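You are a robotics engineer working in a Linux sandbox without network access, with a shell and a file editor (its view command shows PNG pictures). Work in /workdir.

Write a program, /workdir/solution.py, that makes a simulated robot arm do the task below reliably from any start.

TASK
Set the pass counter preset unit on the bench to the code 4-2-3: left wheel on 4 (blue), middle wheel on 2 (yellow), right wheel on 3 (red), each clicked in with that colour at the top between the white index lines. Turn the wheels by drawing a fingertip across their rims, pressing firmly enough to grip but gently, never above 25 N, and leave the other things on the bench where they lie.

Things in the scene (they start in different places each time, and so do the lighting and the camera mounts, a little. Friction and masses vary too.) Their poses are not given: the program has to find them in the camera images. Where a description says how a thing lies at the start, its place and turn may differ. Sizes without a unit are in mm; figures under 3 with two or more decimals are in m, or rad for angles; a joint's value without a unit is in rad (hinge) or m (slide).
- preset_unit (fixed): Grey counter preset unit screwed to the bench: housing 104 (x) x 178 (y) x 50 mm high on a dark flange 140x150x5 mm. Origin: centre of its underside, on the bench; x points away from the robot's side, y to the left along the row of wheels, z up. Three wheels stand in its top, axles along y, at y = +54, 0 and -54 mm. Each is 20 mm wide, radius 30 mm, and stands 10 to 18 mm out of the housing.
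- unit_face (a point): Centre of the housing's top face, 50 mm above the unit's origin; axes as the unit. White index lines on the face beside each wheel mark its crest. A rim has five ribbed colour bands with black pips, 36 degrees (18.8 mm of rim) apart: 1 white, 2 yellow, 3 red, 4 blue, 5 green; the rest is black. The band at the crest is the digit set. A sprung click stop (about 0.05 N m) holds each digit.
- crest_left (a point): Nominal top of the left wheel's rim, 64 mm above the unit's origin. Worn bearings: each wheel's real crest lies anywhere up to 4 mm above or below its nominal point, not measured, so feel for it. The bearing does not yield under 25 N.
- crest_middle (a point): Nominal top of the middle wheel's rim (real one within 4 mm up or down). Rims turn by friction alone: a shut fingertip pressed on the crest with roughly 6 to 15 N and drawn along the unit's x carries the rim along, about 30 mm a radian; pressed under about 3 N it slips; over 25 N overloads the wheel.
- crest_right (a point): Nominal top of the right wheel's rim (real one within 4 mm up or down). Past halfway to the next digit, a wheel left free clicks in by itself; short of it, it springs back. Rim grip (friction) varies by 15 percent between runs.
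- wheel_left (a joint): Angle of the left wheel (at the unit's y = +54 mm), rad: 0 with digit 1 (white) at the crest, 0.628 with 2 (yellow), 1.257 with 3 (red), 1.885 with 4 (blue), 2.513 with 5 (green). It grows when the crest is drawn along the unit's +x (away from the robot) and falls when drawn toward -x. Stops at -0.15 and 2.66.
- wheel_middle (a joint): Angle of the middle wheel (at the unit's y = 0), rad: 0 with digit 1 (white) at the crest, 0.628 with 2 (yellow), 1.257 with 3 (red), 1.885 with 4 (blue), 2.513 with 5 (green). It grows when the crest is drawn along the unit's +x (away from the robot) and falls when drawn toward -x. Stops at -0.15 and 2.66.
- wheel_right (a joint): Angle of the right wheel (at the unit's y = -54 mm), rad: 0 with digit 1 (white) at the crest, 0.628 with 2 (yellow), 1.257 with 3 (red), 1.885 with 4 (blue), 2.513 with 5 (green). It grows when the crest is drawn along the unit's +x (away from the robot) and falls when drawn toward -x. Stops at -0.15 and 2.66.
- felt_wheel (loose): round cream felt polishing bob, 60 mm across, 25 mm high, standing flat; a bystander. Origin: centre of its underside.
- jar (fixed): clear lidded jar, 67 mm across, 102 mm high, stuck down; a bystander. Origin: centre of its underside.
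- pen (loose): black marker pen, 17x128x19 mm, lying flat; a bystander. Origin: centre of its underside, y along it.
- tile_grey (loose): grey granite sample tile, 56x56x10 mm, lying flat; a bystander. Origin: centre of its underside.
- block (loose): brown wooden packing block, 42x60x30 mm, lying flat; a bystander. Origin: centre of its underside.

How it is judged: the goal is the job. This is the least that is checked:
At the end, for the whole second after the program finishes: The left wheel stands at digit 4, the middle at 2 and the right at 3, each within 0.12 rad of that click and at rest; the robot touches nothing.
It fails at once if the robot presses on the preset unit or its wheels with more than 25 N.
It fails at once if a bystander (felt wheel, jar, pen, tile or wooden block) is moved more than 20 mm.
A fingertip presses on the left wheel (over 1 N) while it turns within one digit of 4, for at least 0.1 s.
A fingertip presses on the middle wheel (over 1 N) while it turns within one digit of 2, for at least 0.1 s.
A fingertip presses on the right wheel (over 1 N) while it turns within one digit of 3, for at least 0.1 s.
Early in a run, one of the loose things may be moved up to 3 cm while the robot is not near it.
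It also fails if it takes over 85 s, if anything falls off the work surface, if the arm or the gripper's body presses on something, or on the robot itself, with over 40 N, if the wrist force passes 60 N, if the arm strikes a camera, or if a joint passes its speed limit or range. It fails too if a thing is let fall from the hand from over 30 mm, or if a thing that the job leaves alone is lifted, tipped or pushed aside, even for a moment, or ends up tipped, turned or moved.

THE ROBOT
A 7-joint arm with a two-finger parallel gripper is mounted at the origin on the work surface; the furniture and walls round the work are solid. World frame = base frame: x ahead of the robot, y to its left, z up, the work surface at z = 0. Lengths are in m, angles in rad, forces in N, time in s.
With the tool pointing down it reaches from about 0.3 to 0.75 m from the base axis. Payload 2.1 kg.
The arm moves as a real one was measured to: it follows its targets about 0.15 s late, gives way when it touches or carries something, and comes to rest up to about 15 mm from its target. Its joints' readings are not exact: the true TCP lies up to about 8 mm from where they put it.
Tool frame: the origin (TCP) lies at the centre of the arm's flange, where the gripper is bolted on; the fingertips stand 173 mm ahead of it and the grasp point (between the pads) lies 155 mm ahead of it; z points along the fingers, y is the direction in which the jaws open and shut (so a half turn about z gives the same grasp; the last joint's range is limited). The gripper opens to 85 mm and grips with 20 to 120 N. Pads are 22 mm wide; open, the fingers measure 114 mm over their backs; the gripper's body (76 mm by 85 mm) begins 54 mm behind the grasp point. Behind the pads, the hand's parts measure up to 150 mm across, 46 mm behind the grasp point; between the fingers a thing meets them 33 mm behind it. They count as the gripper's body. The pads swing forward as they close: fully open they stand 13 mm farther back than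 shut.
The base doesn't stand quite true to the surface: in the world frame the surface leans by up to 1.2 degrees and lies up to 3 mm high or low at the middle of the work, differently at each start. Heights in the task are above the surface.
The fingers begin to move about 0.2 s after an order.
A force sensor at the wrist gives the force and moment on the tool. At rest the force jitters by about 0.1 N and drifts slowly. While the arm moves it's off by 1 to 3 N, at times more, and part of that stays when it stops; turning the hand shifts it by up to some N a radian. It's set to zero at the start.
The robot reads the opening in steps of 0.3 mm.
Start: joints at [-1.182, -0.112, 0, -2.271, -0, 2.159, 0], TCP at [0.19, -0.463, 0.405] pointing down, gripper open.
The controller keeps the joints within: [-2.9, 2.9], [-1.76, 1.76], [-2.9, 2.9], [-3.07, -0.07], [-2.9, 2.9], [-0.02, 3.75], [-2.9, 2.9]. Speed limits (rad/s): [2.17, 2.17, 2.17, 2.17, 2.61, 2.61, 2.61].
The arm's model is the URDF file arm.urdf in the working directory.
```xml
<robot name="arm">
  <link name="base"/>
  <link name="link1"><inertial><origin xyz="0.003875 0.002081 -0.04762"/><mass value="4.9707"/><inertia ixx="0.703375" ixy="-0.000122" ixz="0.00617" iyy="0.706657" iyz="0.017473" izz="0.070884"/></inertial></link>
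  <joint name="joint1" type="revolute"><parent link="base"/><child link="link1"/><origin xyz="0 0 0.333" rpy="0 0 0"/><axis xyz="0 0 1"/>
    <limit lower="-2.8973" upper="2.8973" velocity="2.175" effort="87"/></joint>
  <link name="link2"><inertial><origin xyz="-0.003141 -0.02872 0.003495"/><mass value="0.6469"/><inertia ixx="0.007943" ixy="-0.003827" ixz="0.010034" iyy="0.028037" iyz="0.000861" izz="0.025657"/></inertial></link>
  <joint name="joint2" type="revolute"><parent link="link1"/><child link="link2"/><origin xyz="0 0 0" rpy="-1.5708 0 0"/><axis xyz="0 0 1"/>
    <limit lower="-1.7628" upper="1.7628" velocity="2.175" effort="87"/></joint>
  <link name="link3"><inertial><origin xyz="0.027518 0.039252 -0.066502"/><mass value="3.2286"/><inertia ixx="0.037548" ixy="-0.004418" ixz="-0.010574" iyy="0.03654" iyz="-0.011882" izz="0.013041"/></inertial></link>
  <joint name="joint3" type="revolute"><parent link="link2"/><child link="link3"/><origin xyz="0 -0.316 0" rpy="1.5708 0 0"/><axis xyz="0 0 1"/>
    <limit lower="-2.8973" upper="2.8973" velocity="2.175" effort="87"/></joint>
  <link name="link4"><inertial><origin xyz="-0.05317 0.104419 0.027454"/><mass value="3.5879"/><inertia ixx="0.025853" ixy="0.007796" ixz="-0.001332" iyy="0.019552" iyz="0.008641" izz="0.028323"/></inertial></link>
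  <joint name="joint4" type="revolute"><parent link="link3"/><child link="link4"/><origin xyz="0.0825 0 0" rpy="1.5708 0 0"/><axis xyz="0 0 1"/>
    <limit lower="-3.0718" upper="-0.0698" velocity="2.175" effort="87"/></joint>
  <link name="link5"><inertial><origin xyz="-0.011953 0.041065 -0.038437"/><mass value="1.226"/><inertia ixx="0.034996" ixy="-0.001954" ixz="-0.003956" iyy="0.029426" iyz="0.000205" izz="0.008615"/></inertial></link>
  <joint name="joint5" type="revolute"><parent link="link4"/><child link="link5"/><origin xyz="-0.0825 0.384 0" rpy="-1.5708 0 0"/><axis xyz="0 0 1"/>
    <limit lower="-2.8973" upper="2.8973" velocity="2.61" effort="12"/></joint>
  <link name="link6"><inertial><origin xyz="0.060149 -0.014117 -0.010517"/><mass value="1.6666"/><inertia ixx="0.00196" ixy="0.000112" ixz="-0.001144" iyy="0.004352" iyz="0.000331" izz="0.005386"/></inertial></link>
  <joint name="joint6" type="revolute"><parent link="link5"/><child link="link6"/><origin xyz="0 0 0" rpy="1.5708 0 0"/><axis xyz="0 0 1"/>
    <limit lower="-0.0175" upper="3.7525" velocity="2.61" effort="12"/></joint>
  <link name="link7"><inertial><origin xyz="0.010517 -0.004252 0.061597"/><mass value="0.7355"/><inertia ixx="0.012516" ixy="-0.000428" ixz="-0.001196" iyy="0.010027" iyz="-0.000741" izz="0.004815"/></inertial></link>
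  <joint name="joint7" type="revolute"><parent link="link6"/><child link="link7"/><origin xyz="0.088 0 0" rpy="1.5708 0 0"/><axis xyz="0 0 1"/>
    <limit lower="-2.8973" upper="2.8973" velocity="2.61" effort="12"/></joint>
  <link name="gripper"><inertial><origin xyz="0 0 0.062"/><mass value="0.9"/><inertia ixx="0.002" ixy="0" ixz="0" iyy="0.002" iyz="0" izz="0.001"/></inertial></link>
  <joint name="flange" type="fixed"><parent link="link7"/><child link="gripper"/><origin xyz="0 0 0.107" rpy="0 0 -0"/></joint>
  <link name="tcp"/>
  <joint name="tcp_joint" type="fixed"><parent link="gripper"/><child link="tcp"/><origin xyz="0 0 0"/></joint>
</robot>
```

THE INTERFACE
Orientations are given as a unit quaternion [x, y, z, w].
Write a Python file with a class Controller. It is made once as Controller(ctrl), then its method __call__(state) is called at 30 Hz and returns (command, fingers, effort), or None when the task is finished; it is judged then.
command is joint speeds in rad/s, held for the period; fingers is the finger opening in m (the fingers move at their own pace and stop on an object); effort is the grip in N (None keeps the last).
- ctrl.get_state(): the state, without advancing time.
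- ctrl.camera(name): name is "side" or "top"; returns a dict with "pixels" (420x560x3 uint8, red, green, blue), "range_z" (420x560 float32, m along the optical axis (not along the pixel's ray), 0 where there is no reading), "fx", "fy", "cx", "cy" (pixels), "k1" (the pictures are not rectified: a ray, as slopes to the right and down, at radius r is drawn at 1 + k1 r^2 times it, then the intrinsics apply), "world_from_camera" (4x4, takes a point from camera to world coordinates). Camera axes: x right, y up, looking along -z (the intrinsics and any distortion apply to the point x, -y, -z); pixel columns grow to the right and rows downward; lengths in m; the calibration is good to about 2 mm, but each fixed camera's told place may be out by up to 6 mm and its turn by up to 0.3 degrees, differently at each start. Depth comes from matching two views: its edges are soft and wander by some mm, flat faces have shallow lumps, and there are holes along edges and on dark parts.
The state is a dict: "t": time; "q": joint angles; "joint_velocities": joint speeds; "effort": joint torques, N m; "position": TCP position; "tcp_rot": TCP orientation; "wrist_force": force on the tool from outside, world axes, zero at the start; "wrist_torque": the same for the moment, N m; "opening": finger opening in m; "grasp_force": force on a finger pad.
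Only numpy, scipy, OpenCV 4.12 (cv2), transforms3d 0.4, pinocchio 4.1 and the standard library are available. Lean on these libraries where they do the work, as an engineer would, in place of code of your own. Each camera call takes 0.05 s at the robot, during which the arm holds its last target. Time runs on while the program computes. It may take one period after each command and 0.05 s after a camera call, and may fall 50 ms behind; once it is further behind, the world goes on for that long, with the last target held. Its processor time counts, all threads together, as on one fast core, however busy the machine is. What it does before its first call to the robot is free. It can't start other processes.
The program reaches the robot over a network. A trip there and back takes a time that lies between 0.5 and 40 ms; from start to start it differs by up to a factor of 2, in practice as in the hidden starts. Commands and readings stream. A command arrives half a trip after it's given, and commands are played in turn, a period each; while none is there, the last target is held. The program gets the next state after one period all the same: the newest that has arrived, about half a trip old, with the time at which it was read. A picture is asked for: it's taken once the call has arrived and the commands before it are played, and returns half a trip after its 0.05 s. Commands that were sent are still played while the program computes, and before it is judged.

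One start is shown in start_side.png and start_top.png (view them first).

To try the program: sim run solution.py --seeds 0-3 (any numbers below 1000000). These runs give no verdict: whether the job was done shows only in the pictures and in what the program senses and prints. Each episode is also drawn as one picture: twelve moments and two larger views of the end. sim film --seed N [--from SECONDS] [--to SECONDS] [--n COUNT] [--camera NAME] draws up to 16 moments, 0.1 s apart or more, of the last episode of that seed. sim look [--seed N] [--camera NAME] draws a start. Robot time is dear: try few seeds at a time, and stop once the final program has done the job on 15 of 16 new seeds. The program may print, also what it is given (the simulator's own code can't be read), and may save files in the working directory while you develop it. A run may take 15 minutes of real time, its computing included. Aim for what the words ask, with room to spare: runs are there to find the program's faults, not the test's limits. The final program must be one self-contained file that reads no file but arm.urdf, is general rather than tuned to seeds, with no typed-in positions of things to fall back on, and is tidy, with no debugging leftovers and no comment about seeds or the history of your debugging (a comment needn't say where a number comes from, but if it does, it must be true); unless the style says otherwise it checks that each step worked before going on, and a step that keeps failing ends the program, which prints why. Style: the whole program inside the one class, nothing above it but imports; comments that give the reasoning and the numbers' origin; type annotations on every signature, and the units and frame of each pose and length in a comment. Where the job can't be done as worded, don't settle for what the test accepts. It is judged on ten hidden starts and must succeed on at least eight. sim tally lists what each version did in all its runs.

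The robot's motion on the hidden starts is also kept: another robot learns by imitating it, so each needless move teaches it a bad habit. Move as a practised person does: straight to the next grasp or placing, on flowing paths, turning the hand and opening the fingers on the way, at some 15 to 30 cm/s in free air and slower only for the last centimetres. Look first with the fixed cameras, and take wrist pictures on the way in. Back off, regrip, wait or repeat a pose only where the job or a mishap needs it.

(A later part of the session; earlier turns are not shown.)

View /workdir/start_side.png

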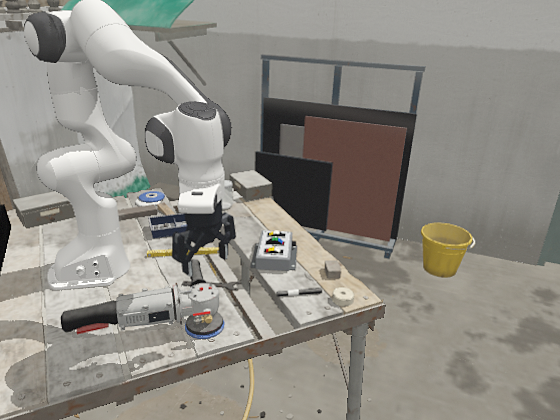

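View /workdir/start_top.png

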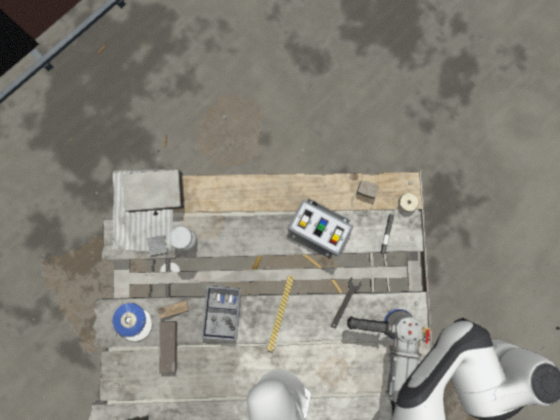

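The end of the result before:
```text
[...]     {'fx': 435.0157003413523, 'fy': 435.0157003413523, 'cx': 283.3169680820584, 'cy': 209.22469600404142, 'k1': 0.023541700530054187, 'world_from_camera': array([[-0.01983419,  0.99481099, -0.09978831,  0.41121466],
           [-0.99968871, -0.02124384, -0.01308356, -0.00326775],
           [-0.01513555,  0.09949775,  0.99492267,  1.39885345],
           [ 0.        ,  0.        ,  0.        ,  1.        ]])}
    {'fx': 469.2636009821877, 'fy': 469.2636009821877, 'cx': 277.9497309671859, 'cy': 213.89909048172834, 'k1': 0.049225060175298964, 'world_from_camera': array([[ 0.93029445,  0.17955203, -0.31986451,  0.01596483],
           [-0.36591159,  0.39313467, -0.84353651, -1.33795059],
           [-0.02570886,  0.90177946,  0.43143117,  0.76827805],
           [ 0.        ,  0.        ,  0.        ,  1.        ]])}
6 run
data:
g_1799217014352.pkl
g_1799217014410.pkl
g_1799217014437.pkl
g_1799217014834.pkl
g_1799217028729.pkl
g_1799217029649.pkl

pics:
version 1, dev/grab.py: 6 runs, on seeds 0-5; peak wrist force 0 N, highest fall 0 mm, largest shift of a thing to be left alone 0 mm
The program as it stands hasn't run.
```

```bash
cd /workdir; cat > dev/view.py <<'E'
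import numpy as np, pickle, glob, cv2
def proj(c,P):
    T=np.linalg.inv(c['world_from_camera']); p=P@T[:3,:3].T+T[:3,3]
    x=p[...,0]/-p[...,2]; y=p[...,1]/p[...,2]; k=1+c['k1']*(x*x+y*y)
    return np.stack([c['fx']*x*k+c['cx'],c['fy']*y*k+c['cy']],-1)
def cloud(c):
    v,u=np.mgrid[:420,:560]; x=(u-c['cx'])/c['fx']; y=(v-c['cy'])/c['fy']; a,b=x,y
    for _ in range(4):
        k=1+c['k1']*(a*a+b*b); a,b=x/k,y/k
    z=c['range_z']; p=np.stack([a*z,-b*z,-z],-1); T=c['world_from_camera']
    return p@T[:3,:3].T+T[:3,3]
if __name__=='__main__':
  rows=[];full=[]
  for f in sorted(glob.glob('data/g_*.pkl')):
    d=pickle.load(open(f,'rb')); c=d['top'][0]
    P=cloud(c); h=np.clip((P[...,2]+.02)/.12*255,0,255).astype(np.uint8); hc=cv2.applyColorMap(h,cv2.COLORMAP_TURBO); hc[c['range_z']==0]=0
    full.append(np.hstack([c['pixels'][140:380,80:460,::-1],hc[140:380,80:460]]))
    print(np.std(d['top'][0]['pixels'].astype(float)-d['top'][1]['pixels']), np.median(np.abs(d['top'][0]['range_z']-d['top'][1]['range_z'])[200:350,150:400]))
  cv2.imwrite('pics/full.png',np.vstack([np.hstack(full[i:i+2]) for i in(0,2,4)]))
E
python dev/view.py
```

View /workdir/pics/full.png

```text
2.357365724451251 0.003211975
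2.336336109081813 0.0032610297
2.3609185421505057 0.0033855438
2.338946676443634 0.0031588078
2.307079199588097 0.003227353
2.360412623636255 0.0032984614
```

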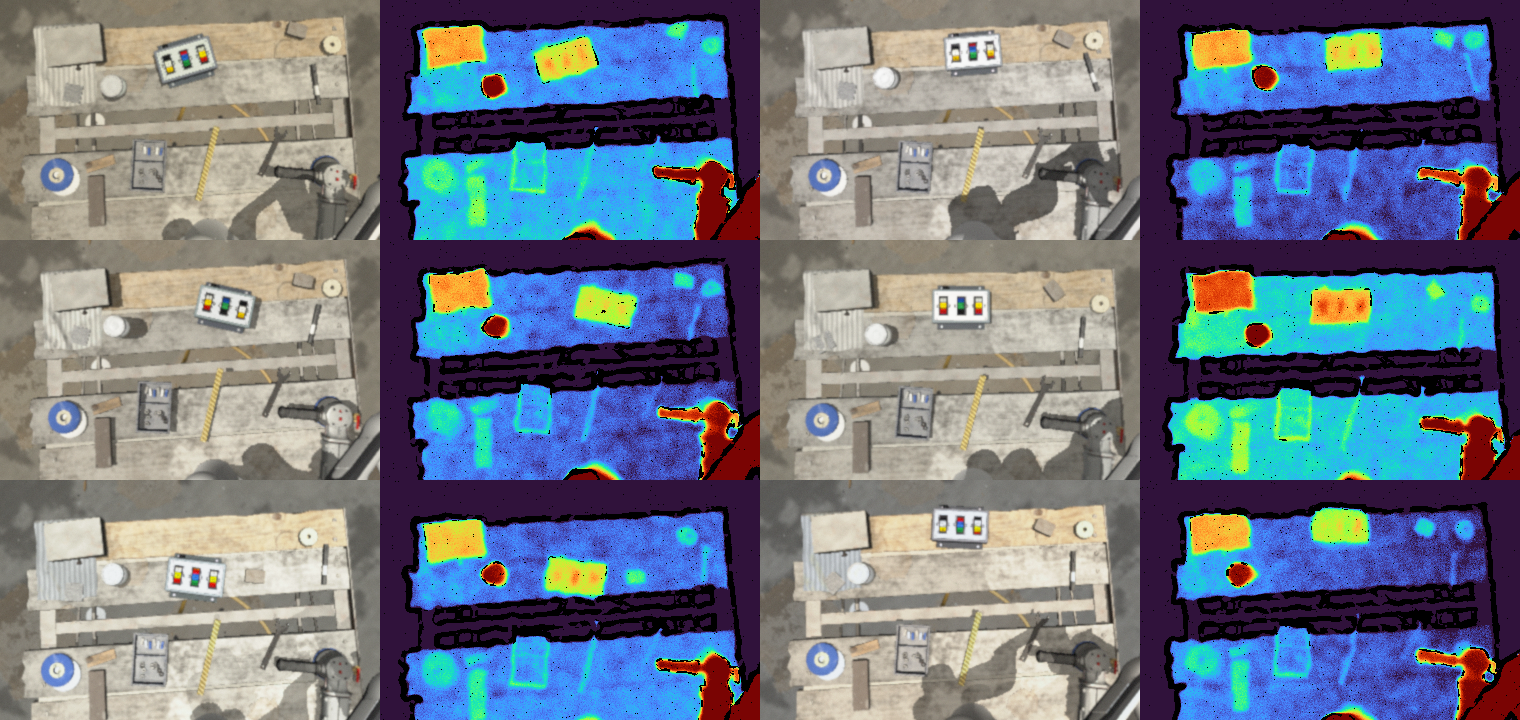

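```bash
cd /workdir; cat > dev/view2.py <<'E'
import sys; sys.path.insert(0,'dev')
from view import *
cs=[(186,59),(213,52),(227,66),(202,66),(196,96),(199,44)]
rows=[]
for f,(u,v) in zip(sorted(glob.glob('data/g_*.pkl')),cs):
    d=pickle.load(open(f,'rb')); c=d['top'][0]; u+=80; v+=140
    P=cloud(c)[v-3:v+4,u-3:u+4].reshape(-1,3); P=np.median(P,0); print(P)
    a=c['pixels'][v-32:v+32,u-42:u+42,::-1]
    s=d['side'][0]; u,v=proj(s,P).astype(int); b=s['pixels'][v-32:v+32,u-42:u+42,::-1]
    rows.append(np.hstack([cv2.resize(x,None,fx=5,fy=5,interpolation=cv2.INTER_CUBIC) for x in(a,b)]))
cv2.imwrite('pics/zoom.png',np.vstack([np.hstack(rows[i:i+2]) for i in(0,2,4)]))
E
python dev/view2.py
```

View /workdir/pics/zoom.png

```text
[0.55610418 0.06545327 0.06182926]
[ 0.58827397 -0.01300996  0.06044655]
[ 0.54861412 -0.05599165  0.05320471]
[0.56529387 0.03428095 0.0731213 ]
[0.48069222 0.03393249 0.06757776]
[0.62593288 0.02628583 0.05061762]
```

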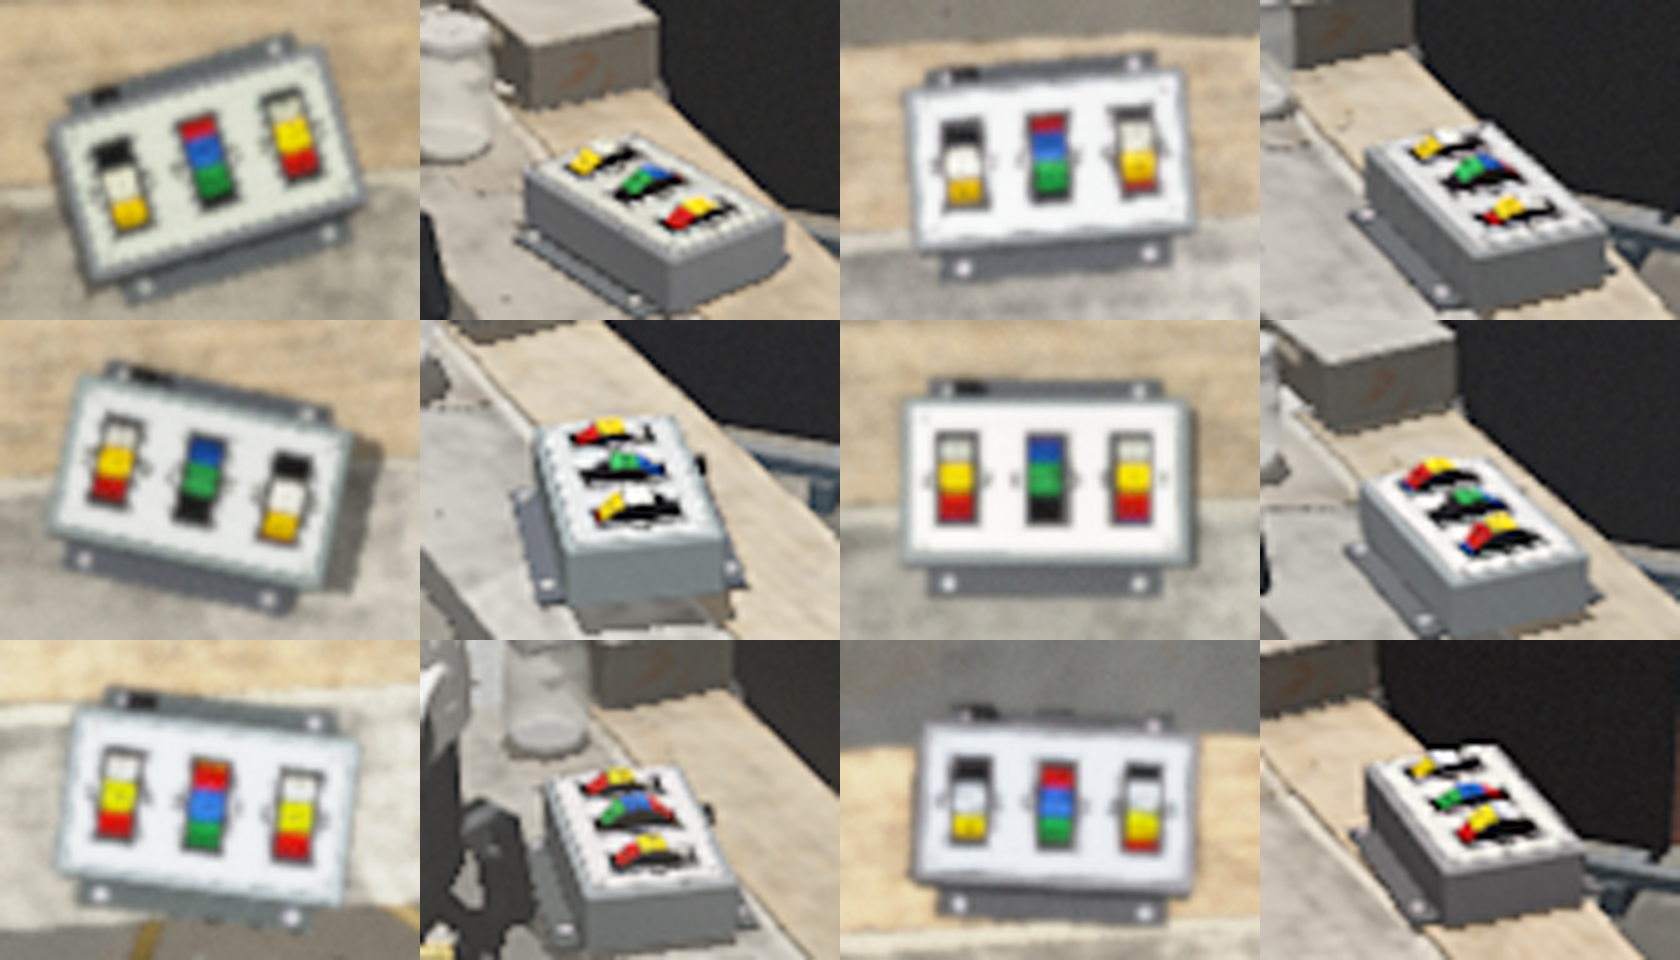

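```bash
cd /workdir; sim look --seed 0; sim look --seed 0 --camera foo; ls -la pics; cat > dev/ortho.py <<'E'
import sys; sys.path.insert(0,'dev')
from view import *
import time
def ortho(c,pose,z,res,hx,hy):
    x,y=np.meshgrid(np.arange(-hx,hx+1)*res,np.arange(-hy,hy+1)*res,indexing='ij')
    cs,sn=np.cos(pose[2]),np.sin(pose[2])
    P=np.stack([pose[0]+cs*x-sn*y,pose[1]+sn*x+cs*y,0*x+z],-1); uv=proj(c,P).astype(np.float32)
    return cv2.remap(c['pixels'],uv[...,0],uv[...,1],cv2.INTER_CUBIC)
def templ(res,hx,hy,yaw=0):
    a,b=np.meshgrid(np.arange(-hx,hx+1)*res,np.arange(-hy,hy+1)*res,indexing='ij')
    x=np.cos(yaw)*a+np.sin(yaw)*b; y=-np.sin(yaw)*a+np.cos(yaw)*b
    t=np.full(x.shape,.45,np.float32); t[(abs(x)<.047)&(abs(y)<.084)]=1
    for k in(-1,0,1): t[(abs(x)<.029)&(abs(y-k*.054)<.013)]=0.15
    return cv2.GaussianBlur(t,(0,0),.002/res)
out=[]
for f in sorted(glob.glob('data/g_*.pkl')):
    d=pickle.load(open(f,'rb')); c=d['top'][0]
    t0=time.time()
    o=ortho(c,(.5,0,0),.05,.004,100,150).min(2).astype(np.float32)
    best=[]
    for yaw in np.radians(np.arange(-90,90,6)):
        r=cv2.matchTemplate(o,templ(.004,24,24,yaw),cv2.TM_CCOEFF_NORMED); _,m,_,l=cv2.minMaxLoc(r); best.append((m,.5+(l[1]+24-100)*.004,(l[0]+24-150)*.004,yaw))
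    m,*pose=max(best); print(m,pose,time.time()-t0)
    from scipy.optimize import minimize
    T=templ(.001,54,92)
    r=minimize(lambda p:-np.corrcoef(ortho(c,p*[.001,.001,.01],.05,.001,54,92).min(2).ravel(),T.ravel())[0,1],np.array(pose)/[.001,.001,.01],method='Powell',options=dict(xtol=1e-2))
    pose=r.x*[.001,.001,.01]; print(pose,r.fun)
    out.append(ortho(c,pose,.05,.001,80,110)[::-1,::-1,::-1])
m=np.mean(out,0)
np.set_printoptions(linewidth=200)
print(m[80+38,110:].mean(1).astype(int)); print(m[80-40:80+40,110:][25:35].mean((0,2)).astype(int)); print(m[:,110+27].mean(1).astype(int)); print(m[:,110-5:115].mean((1,2)).astype(int))
cv2.imwrite('pics/o.png',cv2.resize(np.vstack([np.hstack(out[:3]),np.hstack(out[3:])]),None,fx=2,fy=2))
E
python dev/ortho.py
```

View /workdir/pics/o.png

```text
picture: /workdir/pics/look_1.png
total 3820
drwxr-xr-x 2 agent agent    4096 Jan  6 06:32 .
drwxr-xr-x 5 agent agent    4096 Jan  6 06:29 ..
-rw-r--r-- 1 agent agent 1796675 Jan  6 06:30 full.png
-rw-r--r-- 1 agent agent  337059 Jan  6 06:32 look_1.png
-rw-r--r-- 1 agent agent 1763406 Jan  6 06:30 zoom.png
0.7586962580680847 [0.556, 0.068, np.float64(0.3141592653589793)] 0.08282208442687988
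[0.55756785 0.06886079 0.26855226] -0.8859716532269439
0.8068182468414307 [0.592, -0.012, np.float64(0.10471975511965978)] 0.06918096542358398
[ 0.59227399 -0.01172203  0.06728503] -0.8696069585753151
0.7672191858291626 [0.552, -0.048, np.float64(-0.20943951023931956)] 0.04741716384887695
[ 0.55029423 -0.0486709  -0.24610644] -0.8763119889637017
0.8370630741119385 [0.5680000000000001, 0.04, np.float64(0.0)] 0.04787182807922363
[5.69340071e-01 3.91620504e-02 1.56564428e-04] -0.9170209501426357
0.7450379729270935 [0.48, 0.036000000000000004, np.float64(-0.20943951023931956)] 0.05913233757019043
[ 0.47895698  0.03709149 -0.15528661] -0.8635799398699221
0.7763148546218872 [0.624, 0.024, np.float64(-0.10471975511965978)] 0.04771304130554199
[ 0.62451899  0.02405555 -0.0663023 ] -0.859092085931216
[238 237 237 237 237 237 237 236 236 236 237 237 237 237 237 237 237 236 236 236 236 236 236 236 236 236 236 236 237 237 237 237 237 237 237 237 237 237 236 237 237 237 237 237 237 237 237 237 237
 237 237 237 237 237 237 237 237 237 238 238 237 237 237 237 237 237 237 236 235 234 232 230 228 225 224 223 222 220 218 215 209 202 193 184 176 168 161 154 147 143 141 143 146 149 153 157 159 162
 163 163 165 166 167 169 171 174 176 179 181 184 185]
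[104 104 103 102 101 100  99  98  97  98 103 112 127 146 165 184 199 210 219 225 230 232 233 234 235 236 236 236 236 236 235 235 233 232 230 226 219 211 200 185 169 153 140 135 138 149 162 175 186
 190 191 192 192 192 192 192 193 193 193 193 190 185 179 172 163 158 159 168 182 198 209 216 221 226 230 232 232 232 229 221 211 200 187 179 172 164 158 153 150 147 147 149 152 156 160 163 165 167
 169 169 169 170 170 170 171 172 174 176 178 180 182]
[165 165 165 166 167 168 169 172 174 175 175 174 171 167 161 153 145 136 127 118 112 107 104 103 101 101 103 108 115 125 136 148 162 175 187 199 209 217 225 230 233 235 235 236 235 235 234 234 235
 235 236 236 236 235 236 235 236 236 236 236 236 236 236 235 235 236 236 236 237 237 236 236 236 236 235 235 236 236 236 235 235 235 235 235 236 236 236 236 236 236 237 237 237 237 236 236 236 236
 236 236 236 237 237 237 237 237 237 237 237 237 237 237 237 237 237 237 236 236 236 236 234 231 226 218 208 197 186 176 166 155 143 130 116 104  96  92  91  93  96  99 102 104 105 105 106 106 106
 107 107 109 112 117 123 132 140 149 157 164 168 171 172]
[167 168 168 169 170 171 172 172 173 173 173 172 171 169 163 157 149 139 129 120 111 105 102 100 100 101 104 108 114 124 135 147 159 173 185 197 208 217 225 231 234 236 236 236 235 233 230 223 211
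 195 174 151 128 109  94  84  80  78  79  81  82  84  86  89  92  96  99 102 104 105 105 105 106 107 109 111 114 116 118 119 119 118 117 115 113 109 105 100  94  87  81  75  71  68  65  63  61  59
  58  56  54  53  51  51  57  67  81 103 127 152 177 199 215 226 233 236 236 237 237 236 235 232 228 220 210 198 186 175 166 155 141 128 115 103  95  91  91  94  98 101 103 104 105 105 106 106 106
 107 108 110 112 117 125 133 142 151 158 163 167 169 170]
refused: cameras: side, top
```

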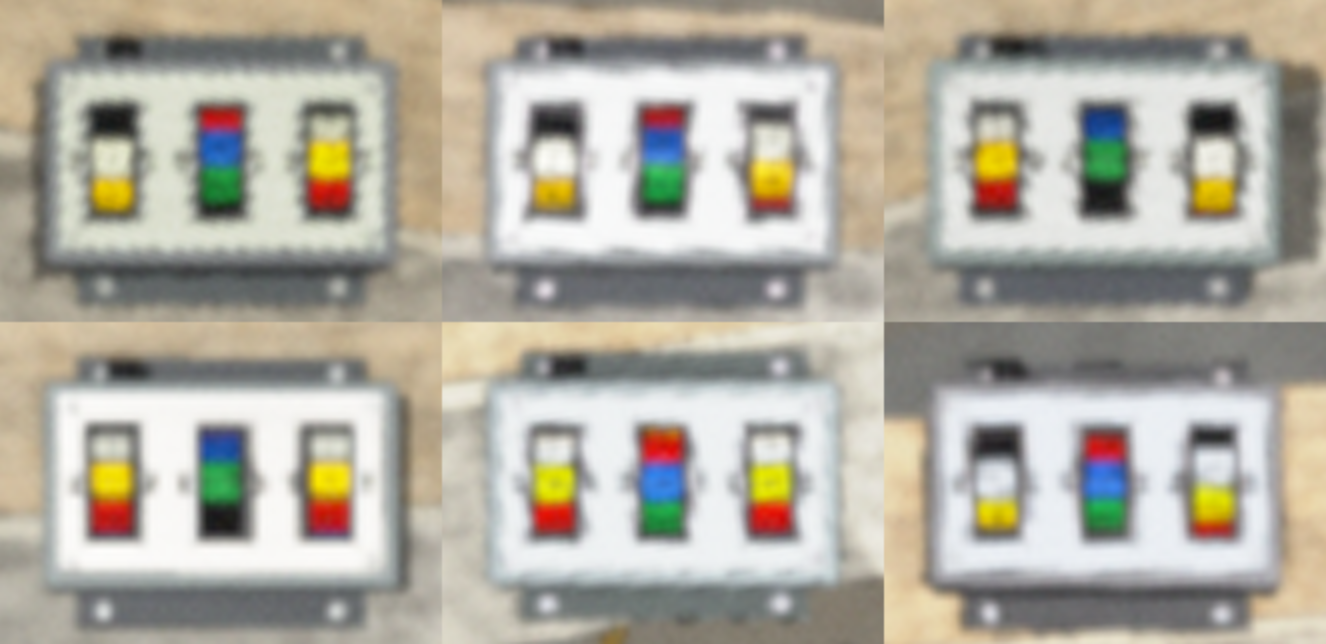

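```bash
cd /workdir; cat > dev/o2.py <<'E'
import sys; sys.path.insert(0,'dev')
from view import *
exec(open('dev/ortho.py').read().split('out=[]')[0])
poses=[[0.55756785,0.06886079,0.26855226],[0.59227399,-0.01172203,0.06728503],[0.55029423,-0.0486709,-0.24610644],[.56934,.03916,0],[0.47895698,0.03709149,-0.15528661],[0.62451899,0.02405555,-0.0663023]]
rows=[]
for f,p in zip(sorted(glob.glob('data/g_*.pkl')),poses):
    d=pickle.load(open(f,'rb'))
    rows.append(np.hstack([ortho(c,p,.05,.0005,80,160)[::-1,::-1,::-1] for c in d['top']]))
cv2.imwrite('pics/o.png',np.vstack(rows))
E
python dev/o2.py
```

View /workdir/pics/o.png

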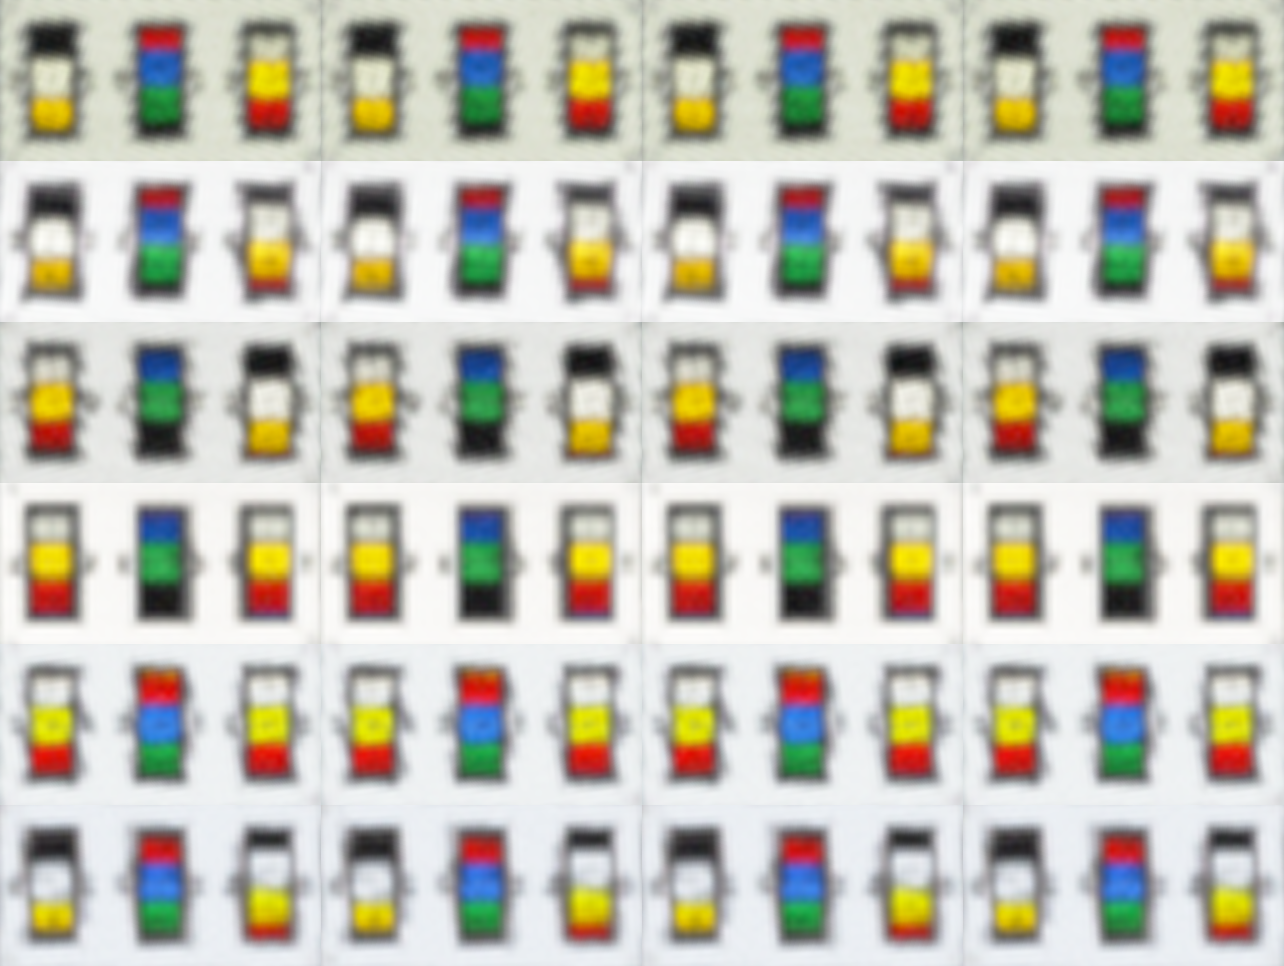

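```bash
cd /workdir; cat > dev/ident.py <<'E'
import numpy as np, pickle, cv2, pinocchio as pin
from scipy.optimize import minimize
def proj(c,P):
    T=np.linalg.inv(c['world_from_camera']); p=P@T[:3,:3].T+T[:3,3]
    x=p[...,0]/-p[...,2]; y=p[...,1]/p[...,2]; k=1+c['k1']*(x*x+y*y)
    return np.stack([c['fx']*x*k+c['cx'],c['fy']*y*k+c['cy']],-1)
E
sed -n '4,13p' dev/ortho.py >> dev/ident.py; tail -3 dev/ident.py; cat >> dev/ident.py <<'E'
    return cv2.GaussianBlur(t,(0,0),.002/res)
DT=1/30
class Controller:
    def __init__(s, ctrl):
        s.c=ctrl; s.m=pin.buildModelFromUrdf('arm.urdf'); s.d=s.m.createData(); s.f=s.m.getFrameId('tcp')
        s.g=None; s.log=[]; s.pics=[]; s.tag=''
    def fk(s,q):
        pin.framesForwardKinematics(s.m,s.d,q); M=s.d.oMf[s.f]; return M.translation+M.rotation[:,2]*.173,M.rotation.copy()
    def ik(s,p,R,q):
        q=q.copy()
        for _ in range(4):
            p0,R0=s.fk(q); J=pin.computeFrameJacobian(s.m,s.d,q,s.f,pin.LOCAL_WORLD_ALIGNED).copy()
            J[:3]-=pin.skew(R0[:,2]*.173)@J[3:]; J[:,2]=0
            q+=np.linalg.pinv(J)@np.r_[p-p0,pin.log3(R@R0.T)]
        return q
    def __call__(s,st):
        s.st=st
        if s.g is None: s.qt=st['q'].copy(); s.g=s.run()
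        try: p,R=next(s.g)
        except StopIteration:
            pickle.dump((s.log,s.pics,s.pose),open('data/id_%d.pkl'%(s.pose[0]*1000),'wb')); return None
        q=s.ik(p,R,s.qt); v=(q-s.qt)/DT; s.qt=q; s.p=p
        s.log.append(dict(st,qt=q,pt=p,Rt=R,tip=s.fk(st['q'])[0],R=s.fk(st['q'])[1],tag=s.tag))
        return v,0.0,60.
    def snap(s): s.pics.append((s.st,s.c.camera('top'),s.c.camera('side')))
    def line(s,p1,T,smooth=True,hold=0):
        p0=s.p.copy(); n=int(T/DT)
        for i in range(1,n+1):
            u=i/n
            if smooth: u=u**3*(10-15*u+6*u*u)
            yield p0+(p1-p0)*u,s.R
        for i in range(int(hold/DT)): yield p1,s.R
    def run(s):
        s.snap(); c=s.pics[0][1]
        o=ortho(c,(.5,0,0),.05,.004,100,150).min(2).astype(np.float32); best=[]
        for yaw in np.radians(np.arange(-42,43,6)):
            r=cv2.matchTemplate(o,templ(.004,24,24,yaw),cv2.TM_CCOEFF_NORMED); _,m,_,l=cv2.minMaxLoc(r); best.append((m,.5+(l[1]+24-100)*.004,(l[0]+24-150)*.004,yaw))
        m,*pose=max(best); T=templ(.002,27,46)
        r=minimize(lambda p:-np.corrcoef(ortho(c,p*[.001,.001,.01],.05,.002,27,46).min(2).ravel(),T.ravel())[0,1],np.array(pose)/[.001,.001,.01],method='Powell',options=dict(xtol=1e-2))
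        s.pose=pose=r.x*[.001,.001,.01]; print(pose)
        U=pin.exp3(np.array([0,0,pose[2]])); O=np.array([pose[0],pose[1],0]); s.R=U@np.diag([1.,-1,-1]); ex,ey,ez=U.T
        p0,R0=s.fk(s.qt); p1=O+U@[0,-.054,.10]; w=pin.log3(s.R@R0.T); s.tag='go'
        for i in range(1,91):
            u=i/90;u=u**3*(10-15*u+6*u*u); p=p0+(p1-p0)*u; p[2]=p0[2]+(p1[2]-p0[2])*u**3
            yield p,pin.exp3(w*u)@R0
        yield from s.line(p1,.1,hold=1.); s.snap()
        for nm,e in(('x',ex),('y',ey),('z',ez)):
            s.tag='ramp'+nm
            yield from s.line(p1+.04*e,1.3,False,.6)
            yield from s.line(p1,1.3,False,.6)
        s.snap(); s.tag='down'; f0=s.st['wrist_force'].copy(); p=s.p.copy()
        while (s.st['wrist_force']-f0)[2]<9 and p[2]>.02:
            p=p-ez*.012*DT; yield p,s.R
        yield from s.line(p,.1,hold=1.); s.snap(); s.tag='slide'
        for d,n in((1,50),(0,20),(-1,90),(0,20),(1,70),(0,20)):
            for i in range(n):
                p=p+ex*d*.012*DT+ez*np.clip(((s.st['wrist_force']-f0)[2]-10)*.002,-.01,.03)*DT
                if s.log[-1]['tip'][2]<.045: break
                yield p,s.R
            if d==0: s.snap()
        s.tag='up'
        yield from s.line(p+ez*.05,1.,hold=1); s.snap()
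        yield from s.line(O+U@[0,0,.09],1.,hold=.5); s.snap()
        yield from s.line(O+U@[0,.054,.09],1.,hold=.5); s.snap()
E
sim run dev/ident.py --seeds 0
```

```text
    x=np.cos(yaw)*a+np.sin(yaw)*b; y=-np.sin(yaw)*a+np.cos(yaw)*b
    t=np.full(x.shape,.45,np.float32); t[(abs(x)<.047)&(abs(y)<.084)]=1
    for k in(-1,0,1): t[(abs(x)<.029)&(abs(y-k*.054)<.013)]=0.15
seed 0: ran (36.38 s, 0.15 s of it while the program computed)
  peaks (forces smoothed over 0.04 s; joint_speed as a share of its limit): {'wrist_N': 16.37, 'joint_speed': 0.37}
  printed:
    [5.69336030e-01 3.91167017e-02 5.68170477e-04]
seed 0 drawn, picture: /workdir/pics/film_7_0.png
1 run
```

View /workdir/pics/film_7_0.png

```bash
cd /workdir; cat > dev/plot.py <<'E'
import numpy as np, cv2
COL=[(0,0,220),(0,150,0),(220,0,0),(0,160,220),(160,0,160),(120,120,0),(0,0,0)]
def plot(t,panels,fn,W=1600,H=230):
    ims=[]
    for name,Y in panels:
        Y=np.asarray(Y,float).reshape(len(t),-1); im=np.full((H,W,3),255,np.uint8); lo,hi=np.nanmin(Y),np.nanmax(Y)+1e-9
        st=10**np.floor(np.log10((hi-lo)/2)); st*= 5 if (hi-lo)/st>15 else 2 if (hi-lo)/st>8 else 1
        fy=lambda y:(H-8-(y-lo)/(hi-lo)*(H-16)); fx=lambda x:50+(x-t[0])/(t[-1]-t[0])*(W-55)
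        for g in np.arange(np.ceil(lo/st)*st,hi,st):
            cv2.line(im,(50,int(fy(g))),(W,int(fy(g))),(220,)*3); cv2.putText(im,'%.4g'%round(g,6),(0,int(fy(g))+4),0,.4,(0,0,0))
        for g in np.arange(np.ceil(t[0]),t[-1]):
            cv2.line(im,(int(fx(g)),0),(int(fx(g)),H),(220,)*3); cv2.putText(im,'%d'%g,(int(fx(g)),H-2),0,.4,(0,0,0))
        for k in range(Y.shape[1]):
            ok=np.isfinite(Y[:,k]); cv2.polylines(im,[(np.c_[fx(t),fy(Y[:,k])][ok]*16).astype(np.int32)],False,COL[k%7],1,cv2.LINE_AA,4)
        cv2.putText(im,name,(60,14),0,.5,(0,0,0)); im[-1]=0; ims.append(im)
    cv2.imwrite(fn,np.vstack(ims))
E
cat > dev/a1.py <<'E'
import sys; sys.path.insert(0,'dev')
from view import *; from plot import plot; import pinocchio as pin
log,pics,pose=pickle.load(open('data/id_569.pkl','rb'))
A=lambda k:np.array([l[k] for l in log]); t=A('t'); O=np.array([pose[0],pose[1]-.054,0])
m=t>3
rot=np.array([pin.log3(l['R']@l['Rt'].T) for l in log])
plot(t[m],[('tip & target mm',np.c_[A('tip')-O,A('pt')-O][m]*1e3),('err mm',(A('tip')-A('pt'))[m]*1e3),('F',A('wrist_force')[m]),('M',A('wrist_torque')[m]),('qerr mrad',(A('q')-A('qt'))[m]*1e3),('rot mrad',rot[m]*1e3)],'pics/p.png')
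ims=[]
for st,top,side in pics:
    u,v=proj(side,O+[0,.054,.09]).astype(int); ims.append(cv2.resize(side['pixels'][v-45:v+35,u-45:u+35,::-1],None,fx=4,fy=4,interpolation=cv2.INTER_CUBIC))
for st,top,side in pics:
    u,v=proj(top,O+[0,.054,.2]).astype(int); ims.append(cv2.resize(top['pixels'][v-80:v+80,u-80:u+80,::-1],None,fx=2,fy=2,interpolation=cv2.INTER_CUBIC))
cv2.imwrite('pics/o.png',np.vstack([np.hstack(ims[i:i+5]) for i in range(0,20,5)]))
E
python dev/a1.py
```

View /workdir/pics/p.png

View /workdir/pics/o.png

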